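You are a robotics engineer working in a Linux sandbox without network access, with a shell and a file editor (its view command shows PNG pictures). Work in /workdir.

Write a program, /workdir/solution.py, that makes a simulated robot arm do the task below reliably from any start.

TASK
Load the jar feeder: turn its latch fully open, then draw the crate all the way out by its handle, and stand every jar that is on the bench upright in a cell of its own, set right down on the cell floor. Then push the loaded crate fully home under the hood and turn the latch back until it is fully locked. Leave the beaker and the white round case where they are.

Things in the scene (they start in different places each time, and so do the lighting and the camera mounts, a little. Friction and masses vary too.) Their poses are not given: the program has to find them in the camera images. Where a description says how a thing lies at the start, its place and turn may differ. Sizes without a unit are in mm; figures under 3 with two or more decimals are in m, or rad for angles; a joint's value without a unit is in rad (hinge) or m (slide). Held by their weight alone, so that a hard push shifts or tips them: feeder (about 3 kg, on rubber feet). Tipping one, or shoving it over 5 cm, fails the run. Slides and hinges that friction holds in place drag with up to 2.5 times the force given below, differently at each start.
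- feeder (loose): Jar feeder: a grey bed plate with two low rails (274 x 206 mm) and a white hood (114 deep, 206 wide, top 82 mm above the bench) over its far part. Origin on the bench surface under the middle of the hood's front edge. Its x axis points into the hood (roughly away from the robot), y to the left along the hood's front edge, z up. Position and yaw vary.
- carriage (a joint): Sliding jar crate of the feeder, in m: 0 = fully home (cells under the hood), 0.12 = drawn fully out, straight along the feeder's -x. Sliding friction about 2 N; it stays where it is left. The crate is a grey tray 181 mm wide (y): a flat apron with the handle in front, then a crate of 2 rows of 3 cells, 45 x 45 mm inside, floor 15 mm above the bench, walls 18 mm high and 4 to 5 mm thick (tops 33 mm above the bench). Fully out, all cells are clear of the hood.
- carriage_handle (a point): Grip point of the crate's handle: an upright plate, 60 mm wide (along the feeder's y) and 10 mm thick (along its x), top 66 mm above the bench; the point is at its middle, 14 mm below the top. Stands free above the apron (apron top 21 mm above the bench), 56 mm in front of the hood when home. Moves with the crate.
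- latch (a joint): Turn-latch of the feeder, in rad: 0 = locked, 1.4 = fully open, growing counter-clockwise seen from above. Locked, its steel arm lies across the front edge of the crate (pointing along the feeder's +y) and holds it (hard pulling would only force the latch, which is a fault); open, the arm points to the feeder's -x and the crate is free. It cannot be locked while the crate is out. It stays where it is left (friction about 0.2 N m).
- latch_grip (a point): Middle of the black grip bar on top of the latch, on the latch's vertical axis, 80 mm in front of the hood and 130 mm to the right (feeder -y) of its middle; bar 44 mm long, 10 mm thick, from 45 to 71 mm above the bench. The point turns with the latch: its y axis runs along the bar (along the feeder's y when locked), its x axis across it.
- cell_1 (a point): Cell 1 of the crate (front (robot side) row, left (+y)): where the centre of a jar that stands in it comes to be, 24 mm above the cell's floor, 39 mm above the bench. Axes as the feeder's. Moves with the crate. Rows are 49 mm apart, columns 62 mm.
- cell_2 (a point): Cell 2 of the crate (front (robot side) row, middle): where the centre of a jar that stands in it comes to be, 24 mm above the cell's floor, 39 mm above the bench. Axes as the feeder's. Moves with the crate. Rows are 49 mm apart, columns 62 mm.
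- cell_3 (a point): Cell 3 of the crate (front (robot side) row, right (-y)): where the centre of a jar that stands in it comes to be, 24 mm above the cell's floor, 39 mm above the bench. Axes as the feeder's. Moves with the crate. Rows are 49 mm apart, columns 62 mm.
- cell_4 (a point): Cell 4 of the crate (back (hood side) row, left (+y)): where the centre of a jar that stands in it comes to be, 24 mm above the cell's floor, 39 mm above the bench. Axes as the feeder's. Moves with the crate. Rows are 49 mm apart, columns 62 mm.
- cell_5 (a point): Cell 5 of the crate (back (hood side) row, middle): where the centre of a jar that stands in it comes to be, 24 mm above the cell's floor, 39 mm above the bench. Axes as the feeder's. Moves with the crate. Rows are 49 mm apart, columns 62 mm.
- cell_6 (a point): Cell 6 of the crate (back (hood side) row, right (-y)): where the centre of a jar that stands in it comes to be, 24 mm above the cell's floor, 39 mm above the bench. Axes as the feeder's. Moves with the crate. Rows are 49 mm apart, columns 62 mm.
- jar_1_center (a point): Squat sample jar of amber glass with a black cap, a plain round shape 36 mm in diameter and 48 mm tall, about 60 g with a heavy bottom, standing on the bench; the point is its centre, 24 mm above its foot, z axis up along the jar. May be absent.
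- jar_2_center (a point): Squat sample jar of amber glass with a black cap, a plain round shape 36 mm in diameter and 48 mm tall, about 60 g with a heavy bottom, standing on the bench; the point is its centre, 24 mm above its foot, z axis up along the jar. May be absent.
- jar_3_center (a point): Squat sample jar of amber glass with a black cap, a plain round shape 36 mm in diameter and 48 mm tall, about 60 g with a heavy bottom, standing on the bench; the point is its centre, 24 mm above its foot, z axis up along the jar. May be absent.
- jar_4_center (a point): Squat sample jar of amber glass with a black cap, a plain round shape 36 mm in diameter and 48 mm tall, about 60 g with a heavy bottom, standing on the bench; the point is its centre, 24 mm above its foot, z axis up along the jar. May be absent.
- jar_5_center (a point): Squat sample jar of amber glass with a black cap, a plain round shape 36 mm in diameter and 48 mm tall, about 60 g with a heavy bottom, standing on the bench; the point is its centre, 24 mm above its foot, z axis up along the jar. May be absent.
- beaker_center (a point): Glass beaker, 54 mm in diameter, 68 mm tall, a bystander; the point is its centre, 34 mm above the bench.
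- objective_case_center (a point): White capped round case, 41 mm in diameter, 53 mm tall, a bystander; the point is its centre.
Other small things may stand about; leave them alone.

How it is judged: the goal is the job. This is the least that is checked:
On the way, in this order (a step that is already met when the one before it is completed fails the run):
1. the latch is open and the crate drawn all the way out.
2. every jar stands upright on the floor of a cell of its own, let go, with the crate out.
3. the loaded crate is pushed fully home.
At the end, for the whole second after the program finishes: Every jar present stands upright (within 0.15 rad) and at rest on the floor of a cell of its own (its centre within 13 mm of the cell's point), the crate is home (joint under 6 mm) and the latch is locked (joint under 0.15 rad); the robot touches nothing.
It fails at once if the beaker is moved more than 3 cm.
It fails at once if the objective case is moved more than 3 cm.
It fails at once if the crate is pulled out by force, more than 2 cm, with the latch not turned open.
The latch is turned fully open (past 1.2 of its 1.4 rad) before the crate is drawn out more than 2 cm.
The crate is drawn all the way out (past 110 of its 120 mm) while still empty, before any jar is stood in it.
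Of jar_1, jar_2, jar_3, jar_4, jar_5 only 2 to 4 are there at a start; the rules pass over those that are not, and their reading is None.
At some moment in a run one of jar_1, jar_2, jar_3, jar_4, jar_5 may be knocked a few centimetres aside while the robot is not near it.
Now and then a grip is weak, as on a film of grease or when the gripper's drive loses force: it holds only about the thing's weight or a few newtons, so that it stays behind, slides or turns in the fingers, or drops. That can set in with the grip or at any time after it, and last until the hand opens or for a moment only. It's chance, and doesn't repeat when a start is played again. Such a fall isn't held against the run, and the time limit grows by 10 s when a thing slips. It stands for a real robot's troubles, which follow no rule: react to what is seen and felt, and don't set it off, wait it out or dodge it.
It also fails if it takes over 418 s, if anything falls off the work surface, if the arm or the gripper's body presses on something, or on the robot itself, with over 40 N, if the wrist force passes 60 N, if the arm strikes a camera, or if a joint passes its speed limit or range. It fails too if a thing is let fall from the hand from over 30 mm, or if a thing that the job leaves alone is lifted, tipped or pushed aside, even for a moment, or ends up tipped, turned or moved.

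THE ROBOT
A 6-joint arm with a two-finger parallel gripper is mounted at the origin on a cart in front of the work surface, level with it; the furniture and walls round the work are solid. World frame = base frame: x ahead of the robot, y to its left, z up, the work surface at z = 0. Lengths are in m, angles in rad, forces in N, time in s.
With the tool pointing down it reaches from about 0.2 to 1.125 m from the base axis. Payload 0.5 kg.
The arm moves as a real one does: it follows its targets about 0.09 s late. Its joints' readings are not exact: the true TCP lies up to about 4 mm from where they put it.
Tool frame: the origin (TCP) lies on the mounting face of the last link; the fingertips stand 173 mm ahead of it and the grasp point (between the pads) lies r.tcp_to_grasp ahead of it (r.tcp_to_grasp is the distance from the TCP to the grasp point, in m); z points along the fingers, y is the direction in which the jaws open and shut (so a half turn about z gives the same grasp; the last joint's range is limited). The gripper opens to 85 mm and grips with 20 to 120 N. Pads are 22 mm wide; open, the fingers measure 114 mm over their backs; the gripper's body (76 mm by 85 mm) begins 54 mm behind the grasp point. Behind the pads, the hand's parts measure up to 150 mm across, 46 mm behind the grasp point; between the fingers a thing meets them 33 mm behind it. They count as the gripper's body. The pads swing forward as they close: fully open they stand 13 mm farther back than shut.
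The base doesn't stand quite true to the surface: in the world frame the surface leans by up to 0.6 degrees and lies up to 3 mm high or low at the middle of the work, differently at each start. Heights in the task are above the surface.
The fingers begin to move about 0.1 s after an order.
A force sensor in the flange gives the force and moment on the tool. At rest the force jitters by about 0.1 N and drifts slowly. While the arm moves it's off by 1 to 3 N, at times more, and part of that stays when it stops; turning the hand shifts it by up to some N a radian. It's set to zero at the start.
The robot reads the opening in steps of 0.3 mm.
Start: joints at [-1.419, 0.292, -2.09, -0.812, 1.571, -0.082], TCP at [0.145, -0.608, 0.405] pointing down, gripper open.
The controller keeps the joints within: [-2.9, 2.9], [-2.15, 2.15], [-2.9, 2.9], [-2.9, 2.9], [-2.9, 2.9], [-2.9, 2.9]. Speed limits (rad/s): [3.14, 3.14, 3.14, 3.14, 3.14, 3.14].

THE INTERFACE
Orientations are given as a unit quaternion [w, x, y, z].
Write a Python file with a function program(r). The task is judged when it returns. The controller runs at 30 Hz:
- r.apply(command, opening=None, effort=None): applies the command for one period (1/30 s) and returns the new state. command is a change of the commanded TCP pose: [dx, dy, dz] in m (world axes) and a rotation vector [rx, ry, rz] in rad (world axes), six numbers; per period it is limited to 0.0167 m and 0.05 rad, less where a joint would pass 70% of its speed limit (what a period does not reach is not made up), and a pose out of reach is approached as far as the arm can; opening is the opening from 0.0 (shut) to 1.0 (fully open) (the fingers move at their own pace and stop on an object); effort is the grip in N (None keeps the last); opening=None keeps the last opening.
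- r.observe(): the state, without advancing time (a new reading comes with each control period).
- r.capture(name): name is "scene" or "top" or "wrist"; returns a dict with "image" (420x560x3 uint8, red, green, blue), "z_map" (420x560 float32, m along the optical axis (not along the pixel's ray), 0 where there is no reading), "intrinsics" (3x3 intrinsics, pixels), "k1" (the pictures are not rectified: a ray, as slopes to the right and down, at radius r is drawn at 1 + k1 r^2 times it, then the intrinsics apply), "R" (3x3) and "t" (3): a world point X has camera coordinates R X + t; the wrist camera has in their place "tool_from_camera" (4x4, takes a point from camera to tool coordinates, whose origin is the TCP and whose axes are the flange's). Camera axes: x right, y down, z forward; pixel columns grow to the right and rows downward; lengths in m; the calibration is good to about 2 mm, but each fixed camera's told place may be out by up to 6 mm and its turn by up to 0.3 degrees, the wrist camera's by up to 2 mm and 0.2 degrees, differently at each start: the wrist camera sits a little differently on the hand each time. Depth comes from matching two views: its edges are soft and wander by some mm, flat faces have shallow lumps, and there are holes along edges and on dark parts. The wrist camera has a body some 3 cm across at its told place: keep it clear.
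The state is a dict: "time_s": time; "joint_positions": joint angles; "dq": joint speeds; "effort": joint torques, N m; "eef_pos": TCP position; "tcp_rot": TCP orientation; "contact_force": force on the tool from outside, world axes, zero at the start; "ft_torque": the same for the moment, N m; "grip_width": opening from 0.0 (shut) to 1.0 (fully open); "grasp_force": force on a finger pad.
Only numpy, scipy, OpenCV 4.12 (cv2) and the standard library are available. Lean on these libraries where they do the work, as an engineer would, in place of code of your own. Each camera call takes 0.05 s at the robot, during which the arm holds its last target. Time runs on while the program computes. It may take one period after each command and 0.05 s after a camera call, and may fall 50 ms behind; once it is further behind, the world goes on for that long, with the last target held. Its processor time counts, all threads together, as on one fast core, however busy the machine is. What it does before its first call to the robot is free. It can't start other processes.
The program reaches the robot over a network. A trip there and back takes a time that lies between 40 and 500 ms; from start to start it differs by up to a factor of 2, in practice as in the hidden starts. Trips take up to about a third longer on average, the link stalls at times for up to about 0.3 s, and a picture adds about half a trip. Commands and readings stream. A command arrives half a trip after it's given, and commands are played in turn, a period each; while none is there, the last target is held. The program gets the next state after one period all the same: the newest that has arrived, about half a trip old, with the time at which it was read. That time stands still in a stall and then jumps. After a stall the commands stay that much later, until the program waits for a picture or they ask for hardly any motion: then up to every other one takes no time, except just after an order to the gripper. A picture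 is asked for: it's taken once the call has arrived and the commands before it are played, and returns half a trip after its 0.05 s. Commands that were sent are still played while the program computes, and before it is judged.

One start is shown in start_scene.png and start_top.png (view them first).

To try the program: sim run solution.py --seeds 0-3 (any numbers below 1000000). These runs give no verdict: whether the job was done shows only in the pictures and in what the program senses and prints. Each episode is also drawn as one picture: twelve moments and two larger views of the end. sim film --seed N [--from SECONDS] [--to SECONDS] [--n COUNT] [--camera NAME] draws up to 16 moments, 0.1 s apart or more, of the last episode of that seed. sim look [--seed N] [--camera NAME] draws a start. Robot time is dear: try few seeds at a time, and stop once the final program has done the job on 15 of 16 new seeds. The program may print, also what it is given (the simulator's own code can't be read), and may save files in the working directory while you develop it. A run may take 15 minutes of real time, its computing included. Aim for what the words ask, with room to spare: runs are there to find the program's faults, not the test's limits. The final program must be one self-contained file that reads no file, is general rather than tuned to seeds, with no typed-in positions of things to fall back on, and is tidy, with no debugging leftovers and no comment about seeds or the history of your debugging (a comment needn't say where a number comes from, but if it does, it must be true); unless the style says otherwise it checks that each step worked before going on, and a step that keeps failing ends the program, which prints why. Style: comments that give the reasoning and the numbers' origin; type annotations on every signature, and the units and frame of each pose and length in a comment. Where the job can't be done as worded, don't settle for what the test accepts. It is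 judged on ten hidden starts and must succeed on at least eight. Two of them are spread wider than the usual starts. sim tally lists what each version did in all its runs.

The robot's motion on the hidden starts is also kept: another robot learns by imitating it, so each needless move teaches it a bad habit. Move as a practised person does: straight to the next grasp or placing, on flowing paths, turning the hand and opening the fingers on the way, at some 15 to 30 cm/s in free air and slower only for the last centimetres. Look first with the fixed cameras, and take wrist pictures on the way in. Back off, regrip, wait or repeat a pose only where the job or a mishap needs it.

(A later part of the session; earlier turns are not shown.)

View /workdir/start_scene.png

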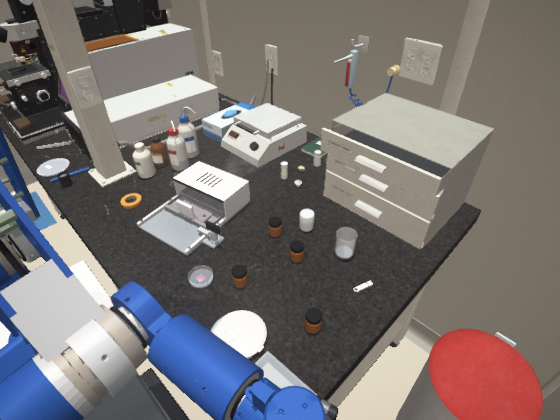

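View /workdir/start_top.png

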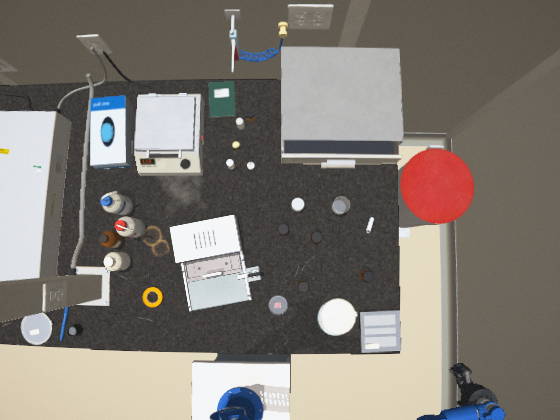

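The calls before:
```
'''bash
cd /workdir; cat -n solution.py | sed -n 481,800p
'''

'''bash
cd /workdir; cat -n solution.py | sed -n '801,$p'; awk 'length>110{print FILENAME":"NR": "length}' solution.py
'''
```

```text
   481	                return True
   482	            self.step(self.pose)
   483	        return until()
   484	
   485	    def move(self, legs: Sequence[Leg], blend: float, stop: Callable[[], bool] = lambda: False,
   486	             gap: float | None = None) -> bool:
   487	        """Run through the legs in one sweep; says whether it got to the end without `stop`.
   488	
   489	        The polyline is averaged over `blend` seconds, which rounds its corners and eases the
   490	        start and the end. The fingers go to `gap` (m) as the last leg begins."""
   491	        line, last_leg = [self.pose], 0
   492	        for goal, speed in legs:
   493	            change, last_leg = goal - line[-1], len(line)
   494	            seconds = max(np.linalg.norm(change[:3]) / speed, np.linalg.norm(change[3:]) / TURN_RATE)
   495	            line.extend(np.linspace(line[-1], goal, max(1, int(np.ceil(seconds / PERIOD))) + 1)[1:])
   496	        weights = np.hanning(round(blend / PERIOD) + 2)[1:-1]
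   497	        recent = deque([self.pose] * len(weights), len(weights))
   498	        for i, target in enumerate(line[1:] + [line[-1]] * (len(weights) - 1), 1):
   499	            if stop():
   500	                self._brake(weights, recent)
   501	                return False
   502	            recent.append(target)
   503	            self.step(np.average(recent, 0, weights), gap if i == last_leg + len(weights) // 2 else None)
   504	        return True
   505	
   506	    def _brake(self, weights: Array, recent: deque[Array]) -> None:
   507	        """Run the present speed down to nothing at about 1.5 m/s^2."""
   508	        recent.append(recent[-1])
   509	        change = np.average(recent, 0, weights) - self.pose
   510	        for share in np.linspace(1, 0, round(np.linalg.norm(change[:3]) / 1.5 / PERIOD ** 2) + 2)[1:-1]:
   511	            self.step(self.pose + share * change)
   512	
   513	    def travel(self, goal: Array, over: float, gap: float | None = None,
   514	               stop: Callable[[], bool] = lambda: False) -> bool:
   515	        """Sweep to a hand pose at world z `over` (m), turning and setting the gap (m) on the way."""
   516	        legs = [(at_z(self.pose, over), NEAR)] if over > self.pose[2] + 0.003 else []
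   517	        legs.append((at_z(goal, over), FAST))
   518	        if goal[2] < over:
   519	            legs.append((goal, NEAR))
   520	        return self.move(legs, 0.6, stop, gap)
   521	
   522	    def reach(self, goal: Array) -> None:
   523	        """Sink to a hand pose, slowly over the last centimetre."""
   524	        change = goal - self.pose
   525	        # A small correction is made while sinking, a large one before the fingers are among things.
   526	        small = np.linalg.norm(change[:2]) < 0.03 and np.linalg.norm(change[3:]) < 0.2
   527	        self.move([(at_z(goal, self.pose[2] - 0.02 * small), NEAR), (at_z(goal, goal[2] + 0.008), NEAR),
   528	                   (goal, SLOW)], 0.4)
   529	
   530	    def arrive(self) -> None:
   531	        """Wait until the readings show the arm at rest at the end of its commands."""
   532	        def at_rest() -> bool:
   533	            """Still, and no further from the command than a contact can hold it."""
   534	            error = self.measured() - self.pose
   535	            return bool(np.abs(self.state["dq"]).max() < 0.02 and np.linalg.norm(error[:3]) < 0.008
   536	                        and np.abs(error[3:]).max() < 0.05)
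   537	        self.wait(1.5, at_rest)
   538	
   539	    def close(self, grip: float, width: float) -> bool:
   540	        """Grip (N); says whether the pads stopped on something `width` (m) thick."""
   541	        self.step(self.pose, 0.0, grip)
   542	        self.wait(1.5, lambda: self.gap() < width + 0.002)
   543	        self.wait(0.13, lambda: self.state["grasp_force"] > grip / 2)  # or they close on past it
   544	        return self.holds(width)
   545	
   546	    def holds(self, width: float) -> bool:
   547	        """Whether the pads are `width` (m) apart; squeezed, they read about 1 mm less."""
   548	        return abs(self.gap() + 0.001 - width) < 0.004
   549	
   550	    def release(self, gap: float) -> None:
   551	        """Open to a gap (m). The pads are off after 0.2 s, and the next move starts gently."""
   552	        self.step(self.pose, min(max(gap, self.gap() + 0.010), STROKE))
   553	        self.wait(0.17)
   554	
   555	    def look_fixed(self, name: str) -> View:
   556	        """A picture from a fixed camera, whose heights were seen to scatter by up to 8 mm."""
   557	        shot = self.robot.capture(name)
   558	        return View(shot, shot["R"].T, -shot["R"].T @ shot["t"], noise=0.008, sag=0.022)
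   559	
   560	    def look(self) -> View:
   561	        """A wrist picture, whose heights were seen to scatter by up to 3 mm."""
   562	        self.wait(0.1)  # the arm follows 0.09 s late
   563	        shot = self.robot.capture("wrist")
   564	        self.state = self.robot.observe()
   565	        # The first reading, from which commands are counted, is a little off the controller's own
   566	        # target. The mean difference over all looks gives that offset, free of the arm's settling.
   567	        # A large difference means that a command was cut short at a limit, and is taken up whole.
   568	        self.looks += 1
   569	        error = self.measured() - self.pose
   570	        self.pose = self.pose + error / (self.looks if np.linalg.norm(error[:3]) < 0.008 else 1)
   571	        mount = shot["tool_from_camera"]
   572	        in_tool = camera_points(shot) @ np.float32(mount[:3, :3].T) + np.float32(mount[:3, 3])
   573	        if self.camera_shift is None:
   574	            self.camera_shift = self._sight_pads(in_tool)
   575	        rotation = Rotation.from_quat(self.state["tcp_rot"], scalar_first=True)
   576	        view = View(shot, rotation.as_matrix() @ mount[:3, :3],
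   577	                    self.state["eef_pos"] + rotation.apply(mount[:3, 3] + self.camera_shift),
   578	                    noise=0.003, sag=0.003)
   579	        view.hand = ((in_tool[..., 2] < TIP + 0.005) & (np.abs(in_tool[..., 0]) < 0.06)
   580	                     & (np.abs(in_tool[..., 1]) < 0.09))
   581	        return view
   582	
   583	    def _sight_pads(self, in_tool: Array) -> Array:
   584	        """The camera's mounting error (m, tool frame), from where it sees the empty pads."""
   585	        pads = in_tool[(in_tool[..., 2] > TIP - 0.025) & (in_tool[..., 2] < TIP - 0.007)]
   586	        x, y, half_gap = pads[:, 0], pads[:, 1], self.gap() / 2
   587	        inner_face = y[(np.abs(x) < 0.007) & (np.abs(y - half_gap) < 0.005)]
   588	        edges = x[(np.abs(x - PAD_HALF_WIDTH) < 0.004) & (np.abs(np.abs(y) - half_gap - 0.004) < 0.002)]
   589	        if min(len(inner_face), len(edges)) < 30:
   590	            return np.zeros(3)  # the told place is still good to 2 mm
   591	        return np.array([PAD_HALF_WIDTH - np.median(edges), half_gap - np.median(inner_face), 0.0])
   592	
   593	
   594	# ================================ The job ================================
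   595	
   596	class Job:
   597	    """What is known of the bench, and the steps of the task."""
   598	
   599	    def __init__(self, robot: Any) -> None:
   600	        self.arm = Arm(robot)
   601	        top = self.arm.look_fixed("top")
   602	        self.feeder = compose(top.hood(), -HOOD_X, 0)  # flat pose of the feeder frame
   603	        # World box (m): the part of the bench that lies in front of the cart, within easy reach.
   604	        self.waiting = top.standing_jars(np.array([0.55, 0.0]), (0.36, 0.56))
   605	        if not 0 < len(self.waiting) <= len(CELLS):
   606	            raise Failure(f"{len(self.waiting)} jars seen on the bench")
   607	        self.jar_count = len(self.waiting)
   608	        # World points (m) of the things that stay put: all but the jars and the feeder. Seen from
   609	        # so far above, the points along edges lie where the things are, and are kept.
   610	        points = top.obstacles()
   611	        tracked = (np.abs(local(self.feeder, points) - [0.0, 0.0]) < [0.17, 0.115]).all(axis=1)
   612	        tracked |= apart(points, compose(self.feeder, *LATCH_XY)) < 0.035
   613	        for jar in self.waiting:
   614	            tracked |= apart(points, jar.centre) < 0.03
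   615	        self.clutter = points[~tracked | (points[:, 2] > HOVER)]
   616	        self.cleared: list[Array] = []  # world points (m) where jars stood: known free spots
   617	        self.lost_at: Array | None = None  # world point (m) of the bench where a jar just slipped
   618	        self.filled: set[int] = set()  # cells with a jar
   619	        self.slide = 0.0  # how far the crate is out (m)
   620	        self.view = top  # the newest picture
   621	        print(f"{self.jar_count} jars to load")
   622	
   623	    def run(self) -> None:
   624	        """Do the task."""
   625	        self.approach()
   626	        self.unlatch()
   627	        self.draw_crate()
   628	        self.load()
   629	        self.push_crate()
   630	        self.lock()
   631	
   632	    # ---- The feeder ----
   633	
   634	    def hover(self, where: Array, yaw: float, gap: float, height: float = HOVER) -> None:
   635	        """Go to a height (m) over a world point with a heading (rad) and a gap (m), and look."""
   636	        z = self.view.bench(where) + height
   637	        self.arm.travel(np.r_[where[:2], z, yaw, 0.0], z, gap)
   638	        self.view = self.arm.look()
   639	
   640	    def sight_feeder(self, reach: float = 0.012, turns: Sequence[float] = (0.0,)) -> None:
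   641	        """Correct the feeder's pose from the hood, by up to `reach` (m) and within `turns` (rad)."""
   642	        hood = self.view.match(HOOD, compose(self.feeder, HOOD_X, 0), reach, turns)
   643	        self.feeder = compose(hood, -HOOD_X, 0)
   644	
   645	    def sight_bar(self) -> Array:
   646	        """Flat pose of the latch's bar."""
   647	        return self.view.match(BAR, compose(self.feeder, *LATCH_XY), 0.008, np.arange(-0.2, 1.61, 0.06))
   648	
   649	    def latch_angle(self) -> float:
   650	        """The latch's angle (rad) in the newest picture."""
   651	        return self.sight_bar()[2] - self.feeder[2]
   652	
   653	    def sight_handle(self) -> Array:
   654	        """Flat pose of the crate's handle, wherever it is on its way; notes how far out that is."""
   655	        handle = self.view.match(HANDLE, compose(self.feeder, HANDLE_X - TRAVEL / 2, 0), 0.072)
   656	        self.slide = HANDLE_X - local(self.feeder, handle)[0]
   657	        return handle
   658	
   659	    def approach(self) -> None:
   660	        """Go over the locked latch, and take the top camera's error out of all that it found."""
   661	        self.hover(compose(self.feeder, *LATCH_XY), self.feeder[2] - np.pi / 2, PLATE_GAP)
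   662	        from_top = self.feeder
   663	        self.sight_feeder(reach=0.025)
   664	        error = np.r_[(self.feeder - from_top)[:2], 0.0]
   665	        self.waiting = [Jar(jar.centre + error, jar.axis) for jar in self.waiting]
   666	        self.clutter = self.clutter + error
   667	
   668	    def hover_latch(self, angle: float) -> None:
   669	        """Look from over the latch, with the jaws across a bar that stands at `angle` (rad)."""
   670	        self.hover(compose(self.feeder, *LATCH_XY), self.feeder[2] + angle - np.pi / 2, PLATE_GAP)
   671	        self.sight_feeder()
   672	
   673	    def hover_handle(self, x: float, y: float) -> None:
   674	        """Look from near the handle, offset by (x, y) (m, feeder frame), jaws across the plate."""
   675	        self.hover(compose(self.feeder, HANDLE_X - self.slide + x, y), self.feeder[2] - np.pi / 2,
   676	                   PLATE_GAP)
   677	
   678	    def turn_latch(self, angle: float) -> bool:
   679	        """From over the latch: grip the bar, turn it to `angle` (rad) and let go.
   680	
   681	        Says whether the pads stayed shut on the bar; one that stays behind spreads them."""
   682	        bar = self.sight_bar()
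   683	        # 21 of the bar's 26 mm between the pads.
   684	        grasp = np.r_[bar[:2], self.view.bench(bar) + BAR.level - 0.021, bar[2] - np.pi / 2, 0.0]
   685	        self.arm.reach(grasp)
   686	        if self.arm.close(LATCH_GRIP, PLATE_THICKNESS):
   687	            # 0.02 rad past the stop makes up for the give in the pads.
   688	            yaw = self.feeder[2] + angle - np.pi / 2 + (0.02 if angle > 0 else -0.02)
   689	            self.arm.move([(np.r_[grasp[:3], yaw, 0.0], SLOW)], 0.4)
   690	            self.arm.arrive()
   691	        followed = self.arm.holds(PLATE_THICKNESS)
   692	        self.arm.release(PLATE_GAP)
   693	        return followed
   694	
   695	    def straddle_handle(self) -> None:
   696	        """From over the handle: lower the open fingers either side of its upper 22 mm."""
   697	        handle = self.sight_handle()
   698	        self.arm.reach(np.r_[handle[:2], self.view.bench(handle) + HANDLE.level - 0.022,
   699	                             handle[2] - np.pi / 2, 0.0])
   700	
   701	    def run_along_rails(self, way: float, speed: float) -> float:
   702	        """Move the hand `way` (m) along the feeder's x at `speed` (m/s), and on into the end stop.
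   703	
   704	        Returns how far it really went (m)."""
   705	        arm, start, force = self.arm, self.arm.pose, self.arm.state["contact_force"]
   706	        along = spin(self.feeder[2])[:, 0]
   707	        ahead = np.sign(way) * np.r_[along, self.view.plane[:2] @ along, 0, 0]  # with the bench's lean
   708	        end = start + ahead * (abs(way) + OVERTRAVEL)
   709	        # 25 N is five times the worst drag, and about what would shift the 3 kg feeder.
   710	        arm.move([(end - ahead * min(0.015, abs(way)), speed), (end, SLOW)], 0.4,
   711	                 lambda: np.linalg.norm((arm.state["contact_force"] - force)[:2]) > 25)
   712	        arm.arrive()
   713	        return float((arm.measured() - start)[:2] @ along)
   714	
   715	    def unlatch(self) -> None:
   716	        """Open the latch, from over it; ends over the handle, where the latch is seen again."""
   717	        for _ in range(TRIES):
   718	            if self.turn_latch(LATCH_OPEN):
   719	                self.hover_handle(0.0, -0.02)  # short of the handle, to keep the latch in the picture
   720	                self.sight_feeder(turns=np.linspace(-0.045, 0.045, 7))  # the hood is seen nearly whole
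   721	                if self.latch_angle() > LATCH_OPEN - 0.1:
   722	                    return
   723	            print("the latch did not open fully")
   724	            self.hover_latch(self.arm.pose[3] + np.pi / 2 - self.feeder[2])
   725	        raise Failure("the latch will not open")
   726	
   727	    def draw_crate(self) -> None:
   728	        """Draw the crate all the way out, from over its handle."""
   729	        for _ in range(TRIES):
   730	            self.straddle_handle()
   731	            if self.arm.close(LIGHT_GRIP, PLATE_THICKNESS):
   732	                # At a modest speed: the arm dips in proportion, and the grip passes that on.
   733	                self.slide -= self.run_along_rails(self.slide - TRAVEL, 0.12)
   734	            # With the pads still shut on the handle, the crate has come as far as the hand.
   735	            drawn = self.arm.holds(PLATE_THICKNESS) and self.slide > TRAVEL - 0.004
   736	            self.arm.release(PLATE_GAP)
   737	            if drawn:
   738	                return
   739	            print("the crate did not come all the way out")
   740	            self.hover_handle(0.0, 0.0)
   741	        raise Failure("the crate will not come out")
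   742	
   743	    def push_crate(self) -> None:
   744	        """Push the crate home, from over its handle; ends over the latch, where that is seen."""
   745	        for _ in range(TRIES):
   746	            self.straddle_handle()
   747	            # No grip is needed to push, and one would let the arm's dip bear down on the rails.
   748	            self.arm.step(self.arm.pose, PUSH_GAP, LATCH_GRIP)
   749	            self.run_along_rails(self.slide + (PUSH_GAP - PLATE_THICKNESS) / 2, 0.15)
   750	            self.arm.release(PLATE_GAP)
   751	            self.hover_latch(LATCH_OPEN)
   752	            self.sight_handle()
   753	            if self.slide < 0.003:
   754	                return
   755	            print(f"the crate stopped {self.slide * 1000:.0f} mm from home")
   756	            self.hover_handle(0.0, 0.0)
   757	        raise Failure("the crate will not go home")
   758	
   759	    def lock(self) -> None:
   760	        """Lock the latch, from over it; ends above it, clear of everything."""
   761	        for _ in range(TRIES):
   762	            self.turn_latch(0.0)
   763	            self.hover_latch(0.0)
   764	            angle = self.latch_angle()
   765	            if angle < 0.08:
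   766	                return
   767	            print(f"the latch stopped at {angle:.2f} rad")
   768	        raise Failure("the latch will not lock")
   769	
   770	    # ---- The crate's cells ----
   771	
   772	    def crate(self) -> Array:
   773	        """Flat pose of the middle of the six cells."""
   774	        return compose(self.feeder, CRATE_X - self.slide, 0)
   775	
   776	    def cell(self, number: int) -> Array:
   777	        """Flat pose of a cell."""
   778	        return compose(self.crate(), *CELLS[number])
   779	
   780	    def crate_is_out(self) -> bool:
   781	        """Whether the crate, which a jar can shove, is still out, to within what can be seen."""
   782	        return self.slide > TRAVEL - 0.007
   783	
   784	    def sight_crate(self) -> None:
   785	        """Correct the cells' places, and which of them hold a jar, from the newest picture."""
   786	        self.sight_feeder()
   787	        crate = self.view.match(WALLS, self.crate(), 0.020, (-0.02, 0.0, 0.02))
   788	        self.slide = CRATE_X - local(self.feeder, crate)[0]
   789	        self.feeder = compose(crate, self.slide - CRATE_X, 0)
   790	        # A jar set right down covers the middle of its cell with a level black cap at this height.
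   791	        level, view = CELL_FLOOR + JAR_LENGTH, self.view
   792	        amber = np.uint8(view.amber())
   793	        for number in CELLS:
   794	            over = view.overhead(view.height, self.cell(number), (0.008, 0.008), level, np.nan) - level
   795	            glass = view.overhead(amber, self.cell(number), (0.008, 0.008), level)
   796	            over = over[np.isfinite(over)]
   797	            if len(over) < 50:
   798	                continue  # out of the picture
   799	            low, high = np.percentile(over, [10, 90])
   800	            if -0.0025 < low and high < 0.0025 and glass.mean() < 0.3:
```

```text
   801	                self.filled.add(number)
   802	            elif np.median(over) < -0.005:  # seen into; if hidden, it stays as it was believed
   803	                self.filled.discard(number)
   804	
   805	    def next_cell(self) -> int:
   806	        """The cell to fill next.
   807	
   808	        The corners leave the fingers most room. Of them the ones nearest the latch's side are
   809	        used, farthest first, so that no jar is carried over one that is already in."""
   810	        def drawbacks(number: int) -> tuple[bool, bool, int]:
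   811	            """Whether a fallen jar is near, or the hand close to something; the jars by the fingers."""
   812	            x, y, yaw = self.cell(number)
   813	            pose = np.array([x, y, CELL_FLOOR + JAR_LENGTH / 2, yaw, 0.0])
   814	            beside = sum(abs(n - number) == 1 and CELLS[n][0] == CELLS[number][0] for n in self.filled)
   815	            fallen = any(apart(jar.centre, pose) < 0.07 for jar in self.waiting)
   816	            return fallen, hand_room(pose, nearby) < 0.008, beside
   817	
   818	        nearby = self.clutter[(apart(self.clutter, self.crate()) < 0.2) & (self.clutter[:, 2] > HOOD.level)]
   819	        corners = [n for n in (4, 1, 6, 3) if n not in self.filled]
   820	        to_come = max(1, self.jar_count - len(self.filled))
   821	        return min(corners[-to_come:] + [n for n in (6, 3, 4, 1, 5, 2) if n not in self.filled], key=drawbacks)
   822	
   823	    def crate_is_loaded(self) -> bool:
   824	        """Look from over the handle whether every jar is in, with nothing standing proud."""
   825	        self.hover_handle(0.02, 0.02)  # towards the cells, so that the hand hides none of them
   826	        self.sight_crate()
   827	        view = self.view
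   828	        proud = view.points[view.smooth() & ~view.hand & (view.height > CELL_FLOOR + JAR_LENGTH + 0.005)]
   829	        in_crate = np.abs(local(self.crate(), proud)) < WALLS.half
   830	        return len(self.filled) >= self.jar_count and in_crate.all(axis=1).sum() < 100
   831	
   832	    # ---- The jars ----
   833	
   834	    def load(self) -> None:
   835	        """Stand every jar in a cell; ends over the handle."""
   836	        for _ in range(self.jar_count + 4 * TRIES):
   837	            if self.lost_at is not None:  # first of all, since it may now lie in the way
   838	                lost_at, self.lost_at = self.lost_at, None
   839	                self.fetch(lost_at, self.arm.pose[3])
   840	            elif not self.crate_is_out():
   841	                print("the crate has been shoved in")
   842	                self.hover_handle(0.0, 0.0)
   843	                self.draw_crate()
   844	            elif self.waiting:
   845	                self.fetch(*self.next_jar())
   846	            elif not self.crate_is_loaded():
   847	                print("not every jar is in its cell")
   848	                self.search()
   849	            elif self.crate_is_out():
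   850	                return
   851	        raise Failure("the jars could not all be stood in the crate")
   852	
   853	    def next_jar(self) -> tuple[Array, float]:
   854	        """Take a jar off the waiting list: its world centre (m) and the heading (rad) to grasp it.
   855	
   856	        The nearest goes first, but one that is hemmed in only when its neighbours are gone."""
   857	        obstacles = self.obstacles()
   858	        plans = [self.plan_grasp(jar, self.feeder[2], obstacles) for jar in self.waiting]
   859	        first = int(np.argmin([apart(pose, self.arm.pose) + (room < 0.006) for pose, room in plans]))
   860	        return self.waiting.pop(first).centre, plans[first][0][3]
   861	
   862	    def fetch(self, expected: Array, yaw: float) -> None:
   863	        """Look for a jar near a world point (m) with a heading (rad), and take it to the crate."""
   864	        self.hover(expected, yaw, JAR_GAP, max(HOVER, expected[2] + 0.06))
   865	        if (np.abs(local(self.crate(), expected)) < np.add(WALLS.half, 0.02)).all():
   866	            with suppress(Failure):  # from a grasp's heading the hood may be out of the picture
   867	                self.sight_crate()  # a jar lost here may have dropped right into a cell
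   868	        jar = self.sight_jar(expected) if self.missing() else None
   869	        if jar is None:
   870	            self.search()
   871	        elif not self.take(jar, yaw):
   872	            print("no room for the fingers round a jar")
   873	            self.waiting.append(jar)
   874	            self.make_room(jar)
   875	
   876	    def take(self, jar: Jar, yaw: float) -> bool:
   877	        """Grasp a jar that is in the newest picture and deliver it, if the hand has room for that.
   878	
   879	        `yaw` is the heading (rad) to prefer."""
   880	        grasp, room = self.plan_grasp(jar, yaw, np.r_[self.obstacles(), self.view.obstacles(self.view.smooth())])
   881	        if room < MIN_ROOM:
   882	            return False
   883	        underside = JAR_LENGTH / 2 * abs(jar.axis[2]) + JAR_RADIUS * np.sin(jar.tilt())
   884	        if jar.centre[2] - underside < self.view.bench(jar.centre) + 0.003:
   885	            self.cleared.append(jar.centre)  # it is on the bare bench
   886	        self.arm.reach(grasp)
   887	        if self.arm.close(LIGHT_GRIP, 2 * JAR_RADIUS):
   888	            to_tool = hand_rotation(grasp).inv()
   889	            self.deliver(Jar(to_tool.apply(jar.centre - grasp[:3]), to_tool.apply(jar.axis)))
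   890	        else:
   891	            print("the grasp missed a jar")
   892	            self.arm.release(JAR_GAP)
   893	            self.waiting.append(jar)
   894	        return True
   895	
   896	    def make_room(self, fallen: Jar) -> None:
   897	        """If a jar has fallen beside one that stands in its cell, move that one to another cell."""
   898	        beside = [n for n in self.filled if apart(self.cell(n), fallen.centre) < 0.075]
   899	        if not beside:
   900	            return
   901	        number = min(beside, key=lambda n: apart(self.cell(n), fallen.centre))
   902	        self.hover(self.cell(number), self.feeder[2], JAR_GAP)
   903	        seen = self.view.standing_jars(self.cell(number), (0.04, 0.04), CELL_FLOOR)
   904	        self.filled.discard(number)
   905	        if not (seen and self.take(seen[0], self.feeder[2])):
   906	            self.filled.add(number)
   907	
   908	    def sight_jar(self, expected: Array) -> Jar | None:
   909	        """The jar nearest a world point (m) in the newest picture, but none that is another's."""
   910	        def unclaimed(point: Array) -> bool:
   911	            """Near enough for a knock of a few cm, and not at a jar that is accounted for."""
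   912	            return bool(apart(point, expected) < 0.09) and not self.accounted_for(point)
   913	
   914	        standing = [jar for jar in self.view.standing_jars(expected, (0.11, 0.11)) if unclaimed(jar.centre)]
   915	        if standing:
   916	            return min(standing, key=lambda jar: apart(jar.centre, expected))
   917	        spots = list(filter(unclaimed, self.view.amber_spots()))
   918	        return self.view.fallen_jar(min(spots, key=lambda s: apart(s, expected))) if spots else None
   919	
   920	    def obstacles(self) -> Array:
   921	        """World points (m) for the hand to keep clear of, whether or not the camera sees them."""
   922	        def raised(xy: Array, level: float) -> Array:
   923	            """World points (m) at a height over the bench."""
   924	            return np.c_[xy, self.view.bench(xy) + level]
   925	
   926	        def outline(part: Part, x: float) -> Array:
   927	            """World points (m) round the top of a part centred at x (m) in the feeder frame."""
   928	            xy = grid(part.half, 0.001)
   929	            rim = np.dstack(xy)[part.outside(*xy) > -0.0005][::3]
   930	            return raised((rim + [x, 0]) @ spin(self.feeder[2]).T + self.feeder[:2], part.level)
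   931	
   932	        ring = np.array([spin(a)[:, 0] for a in np.linspace(0, 2 * np.pi, 36, endpoint=False)])
   933	        return np.vstack(
   934	            [self.clutter, outline(HOOD, HOOD_X), outline(HANDLE, HANDLE_X - self.slide),
   935	             raised(compose(self.feeder, *LATCH_XY)[:2] + BAR.half[1] * ring, BAR.level)]
   936	            + [raised(jar.centre[:2] + JAR_RADIUS * ring, JAR_LENGTH) for jar in self.waiting]
   937	            + [raised(self.cell(n)[:2] + JAR_RADIUS * ring, CELL_FLOOR + JAR_LENGTH) for n in self.filled])
   938	
   939	    def accounted_for(self, point: Array) -> bool:
   940	        """Whether a world point (m) lies on a waiting jar or on one in its cell."""
   941	        known = [jar.centre for jar in self.waiting] + [self.cell(number) for number in self.filled]
   942	        return any(apart(point, centre) < 0.026 for centre in known)
   943	
   944	    def plan_grasp(self, jar: Jar, yaw: float, obstacles: Array) -> tuple[Array, float]:
   945	        """Hand pose that takes a jar with little turning from `yaw` (rad), and its clearance (m).
   946	
   947	        The fingertips go to the jar's middle: in a cell they then stay 6 mm over the walls."""
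   948	        own = (jar.outside(obstacles) < 0.006) | (apart(obstacles, jar.centre) < JAR_RADIUS + 0.001)
   949	        obstacles = obstacles[~own]
   950	        if jar.tilt() < 0.15:
   951	            # Hard by the hood or a neighbour, the hand may have to lean away from it.
   952	            return roomiest([(np.r_[jar.centre, heading, pitch], 0.002 * abs(heading - yaw) + 0.025 * abs(pitch))
   953	                             for heading in self.headings(jar.centre, yaw, 0.15)
   954	                             for pitch in (0.0, -0.3, 0.3)], obstacles)
   955	        # The jaws must be square to the jar's lean. What the hand's pitch does not meet of that
   956	        # lean now must be met on setting down, at the price of one or two more grasps.
   957	        towards, options = np.arctan2(jar.axis[1], jar.axis[0]), []
   958	        for heading in self.headings(jar.centre, towards, np.pi):
   959	            lean = jar.tilt() * np.sign(np.cos(heading - towards))
   960	            for share, raised in product((1.0, 0.75, 0.5, 0.0), (0.0, 0.008)):
   961	                pitch = share * np.clip(lean, -MAX_GRASP_PITCH, MAX_GRASP_PITCH)
   962	                askew = abs(lean - pitch)
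   963	                if askew > np.pi / 2 + MAX_BENCH_PITCH:
   964	                    continue
   965	                # Across the jar's axis the tips must pass it, for the pads to hold the widest part.
   966	                pose = backed_off(np.r_[jar.centre + raised * jar.axis, heading, pitch], -0.007 * np.sin(askew))
   967	                regrasps = int(askew > MAX_CELL_PITCH - 0.05) + int(askew > MAX_BENCH_PITCH - 0.05)
   968	                options.append((pose, 0.006 * regrasps + 0.001 * (abs(heading - yaw) + askew) + 0.3 * raised))
   969	        return roomiest(options, obstacles)
   970	
   971	    @staticmethod
   972	    def headings(where: Array, yaw: float, step: float) -> Array:
   973	        """Headings (rad) at whole steps from `yaw` that the last joint allows over a world point."""
   974	        headings = yaw + step * np.arange(-round(2 * np.pi / step), round(2 * np.pi / step) + 1)
   975	        return headings[np.abs(headings - np.arctan2(where[1], where[0])) < 2.2]
   976	
   977	    def deliver(self, held: Jar) -> None:
   978	        """Carry a jar to a cell, or to the bench if it sits askew in the hand or the crate is in.
   979	
   980	        `held` is the jar's pose in tool axes, from the fingertips (m)."""
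   981	        arm = self.arm
   982	
   983	        def dropped() -> bool:
   984	            """Whether the fingers have closed on nothing; notes where the hand was then."""
   985	            if self.lost_at is None and arm.gap() < 2 * JAR_RADIUS - 0.008:
   986	                self.lost_at = np.r_[arm.measured()[:2], 0.0]
   987	            return self.lost_at is not None
   988	
   989	        def fit_for_cell() -> bool:
   990	            """Whether the jar can go into the crate as things are."""
   991	            return abs(upright_pitch(held)) < MAX_CELL_PITCH and self.crate_is_out()
   992	
   993	        for _ in range(TRIES):
   994	            number = self.next_cell() if fit_for_cell() else None
   995	            goal = self.placing(held, number)
   996	            if arm.travel(at_z(goal, goal[2] + POISE), self.view.bench(goal) + CARRY, stop=dropped):
   997	                self.view = arm.look()
   998	            if dropped():
   999	                break
  1000	            held = self.sight_held(held)
  1001	            if number is not None:
  1002	                self.sight_crate()
  1003	                if number in self.filled or not fit_for_cell():
  1004	                    continue
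  1005	            goal = self.placing(held, number)
  1006	            if self.set_down(goal):
  1007	                arm.release(JAR_GAP)
  1008	                if number is None:
  1009	                    to_world = hand_rotation(goal)
  1010	                    self.waiting.append(Jar(goal[:3] + to_world.apply(held.centre), to_world.apply(held.axis)))
  1011	                else:
  1012	                    self.filled.add(number)
  1013	                return
  1014	            if dropped():
  1015	                break
  1016	            print("a jar did not go right down")
  1017	        else:
  1018	            raise Failure("a jar cannot be set down")
  1019	        print("a jar slipped from the fingers")
  1020	
  1021	    def sight_held(self, held: Jar) -> Jar:
  1022	        """Where the jar sits in the hand now (tool axes, from the fingertips), given where it sat."""
  1023	        pose = self.arm.measured()
  1024	        points = (self.view.points[::2, ::2].reshape(-1, 3) - pose[:3]) @ hand_rotation(pose).as_matrix()
  1025	        # Between the pads, ahead of the palm, and short of the neighbours and the cell's walls.
  1026	        points = points[(np.abs(points - [0, 0, -0.005]) < [0.025, 0.014, 0.037]).all(axis=1)]
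  1027	        if len(points) < 50:
  1028	            raise Failure("the thing in the hand is not to be seen")
  1029	        jar, cost = fit_jar(held, thin(points, 400))
  1030	        return jar
  1031	
  1032	    def placing(self, held: Jar, number: int | None) -> Array:
  1033	        """Hand pose that rests the held jar in a cell or, with no number, on a free spot."""
  1034	        pitch, rest = upright_pitch(held), JAR_LENGTH / 2
  1035	        if abs(pitch) < 0.03:  # under 1 mm at the foot, and the jar rights itself when let go
  1036	            pitch = 0.0
  1037	        roomy_at = pitch
  1038	        if abs(pitch) > MAX_BENCH_PITCH:  # lay it down, turned so that a better grasp has room
  1039	            roomy_at = -np.sign(pitch) * MAX_GRASP_PITCH
  1040	            pitch, rest = pitch - np.sign(pitch) * np.pi / 2, JAR_RADIUS
  1041	
  1042	        if number is not None:
  1043	            spot, rest = self.cell(number), rest + CELL_FLOOR  # its yaw puts the jaws along the row
  1044	        else:
  1045	            here = self.arm.pose
  1046	            options = [(np.r_[free[:2], self.view.bench(free) + rest, yaw, roomy_at],
  1047	                        0.02 * apart(free, here) + 0.001 * abs(yaw - here[3]))
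  1048	                       for free in self.cleared for yaw in self.headings(free, here[3], 0.4)
  1049	                       if all(apart(free, jar.centre) > 0.05 for jar in self.waiting)]
  1050	            pose, room = roomiest(options, self.obstacles()) if options else (here, 0.0)
  1051	            if room < MIN_ROOM:
  1052	                raise Failure("no room to set a jar down on the bench")
  1053	            spot = pose[[0, 1, 3]]
  1054	        pose = np.r_[spot[:2], self.view.bench(spot) + rest, spot[2], pitch]
  1055	        return pose - np.r_[hand_rotation(pose).apply(held.centre), 0, 0]
  1056	
  1057	    def set_down(self, goal: Array) -> bool:
  1058	        """Lower the held jar to a hand pose; says whether it is felt to rest there."""
  1059	        arm, free = self.arm, self.arm.state["contact_force"][2]
  1060	
  1061	        def pressed(force: float) -> bool:
  1062	            """Whether something bears the hand up with more than this force (N)."""
  1063	            return arm.state["contact_force"][2] - free > force
  1064	
  1065	        # Get in line above the walls. If the floor is not felt where it was seen, creep on: the arm
  1066	        # was measured to give about 10 N a mm. No threshold is under the sensor's 3 N error.
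  1067	        if arm.move([(at_z(goal, goal[2] + POISE - 0.005), SLOW), (goal, SLOW)], 0.3,
  1068	                    lambda: pressed(6)):
  1069	            arm.arrive()
  1070	            arm.move([(at_z(goal, goal[2] - 0.004), 0.003)], 0.1, lambda: pressed(3))
  1071	        resting = arm.measured()[2]
  1072	        if not arm.holds(2 * JAR_RADIUS) or resting > goal[2] + 0.004:
  1073	            return False
  1074	        arm.move([(at_z(arm.pose, resting), SLOW)], 0.1)  # ease off, or it skips when let go
  1075	        return True
  1076	
  1077	    def missing(self) -> int:
  1078	        """How many jars are neither in a cell nor waiting at a known place."""
  1079	        return self.jar_count - len(self.filled) - len(self.waiting)
  1080	
  1081	    def search(self) -> None:
  1082	        """Find the missing jars near the hand: in its newest picture, else with the fixed cameras."""
  1083	        here, tall = self.arm.pose, self.clutter[self.clutter[:, 2] > HOVER]
  1084	        for camera in ("wrist", "scene", "top"):
  1085	            if self.missing() <= 0:
  1086	                return
  1087	            print(f"looking for a jar with the {camera} camera")
  1088	            view = self.view if camera == "wrist" else self.arm.look_fixed(camera)
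  1089	            points = [jar.centre for jar in view.standing_jars(here, (0.25, 0.25))] + view.amber_spots()
  1090	            for point in sorted(points, key=lambda p: apart(p, here)):
  1091	                # Bottles come in amber too, so a find must have free air above it.
  1092	                if (self.missing() > 0 and not self.accounted_for(point) and apart(point, here) < 0.4
  1093	                        and (apart(tall, point) > 0.05).all()):
  1094	                    self.waiting.append(Jar(point, UP))
  1095	
  1096	
  1097	def upright_pitch(held: Jar) -> float:
  1098	    """The hand's pitch (rad) at which a jar, given in tool axes, stands upright."""
  1099	    return float(np.arctan2(-held.axis[0], -held.axis[2]))
  1100	
  1101	
  1102	def program(r: Any) -> None:
  1103	    """Entry point; r is the robot."""
  1104	    try:
  1105	        Job(r).run()
  1106	        print("done: the jars are loaded, the crate is home and the latch is locked")
  1107	    except Failure as why:
  1108	        print(f"stopped: {why}")
solution.py:268: 112
solution.py:375: 112
solution.py:821: 111
solution.py:880: 113
solution.py:952: 113
solution.py:966: 112
solution.py:1010: 111
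```

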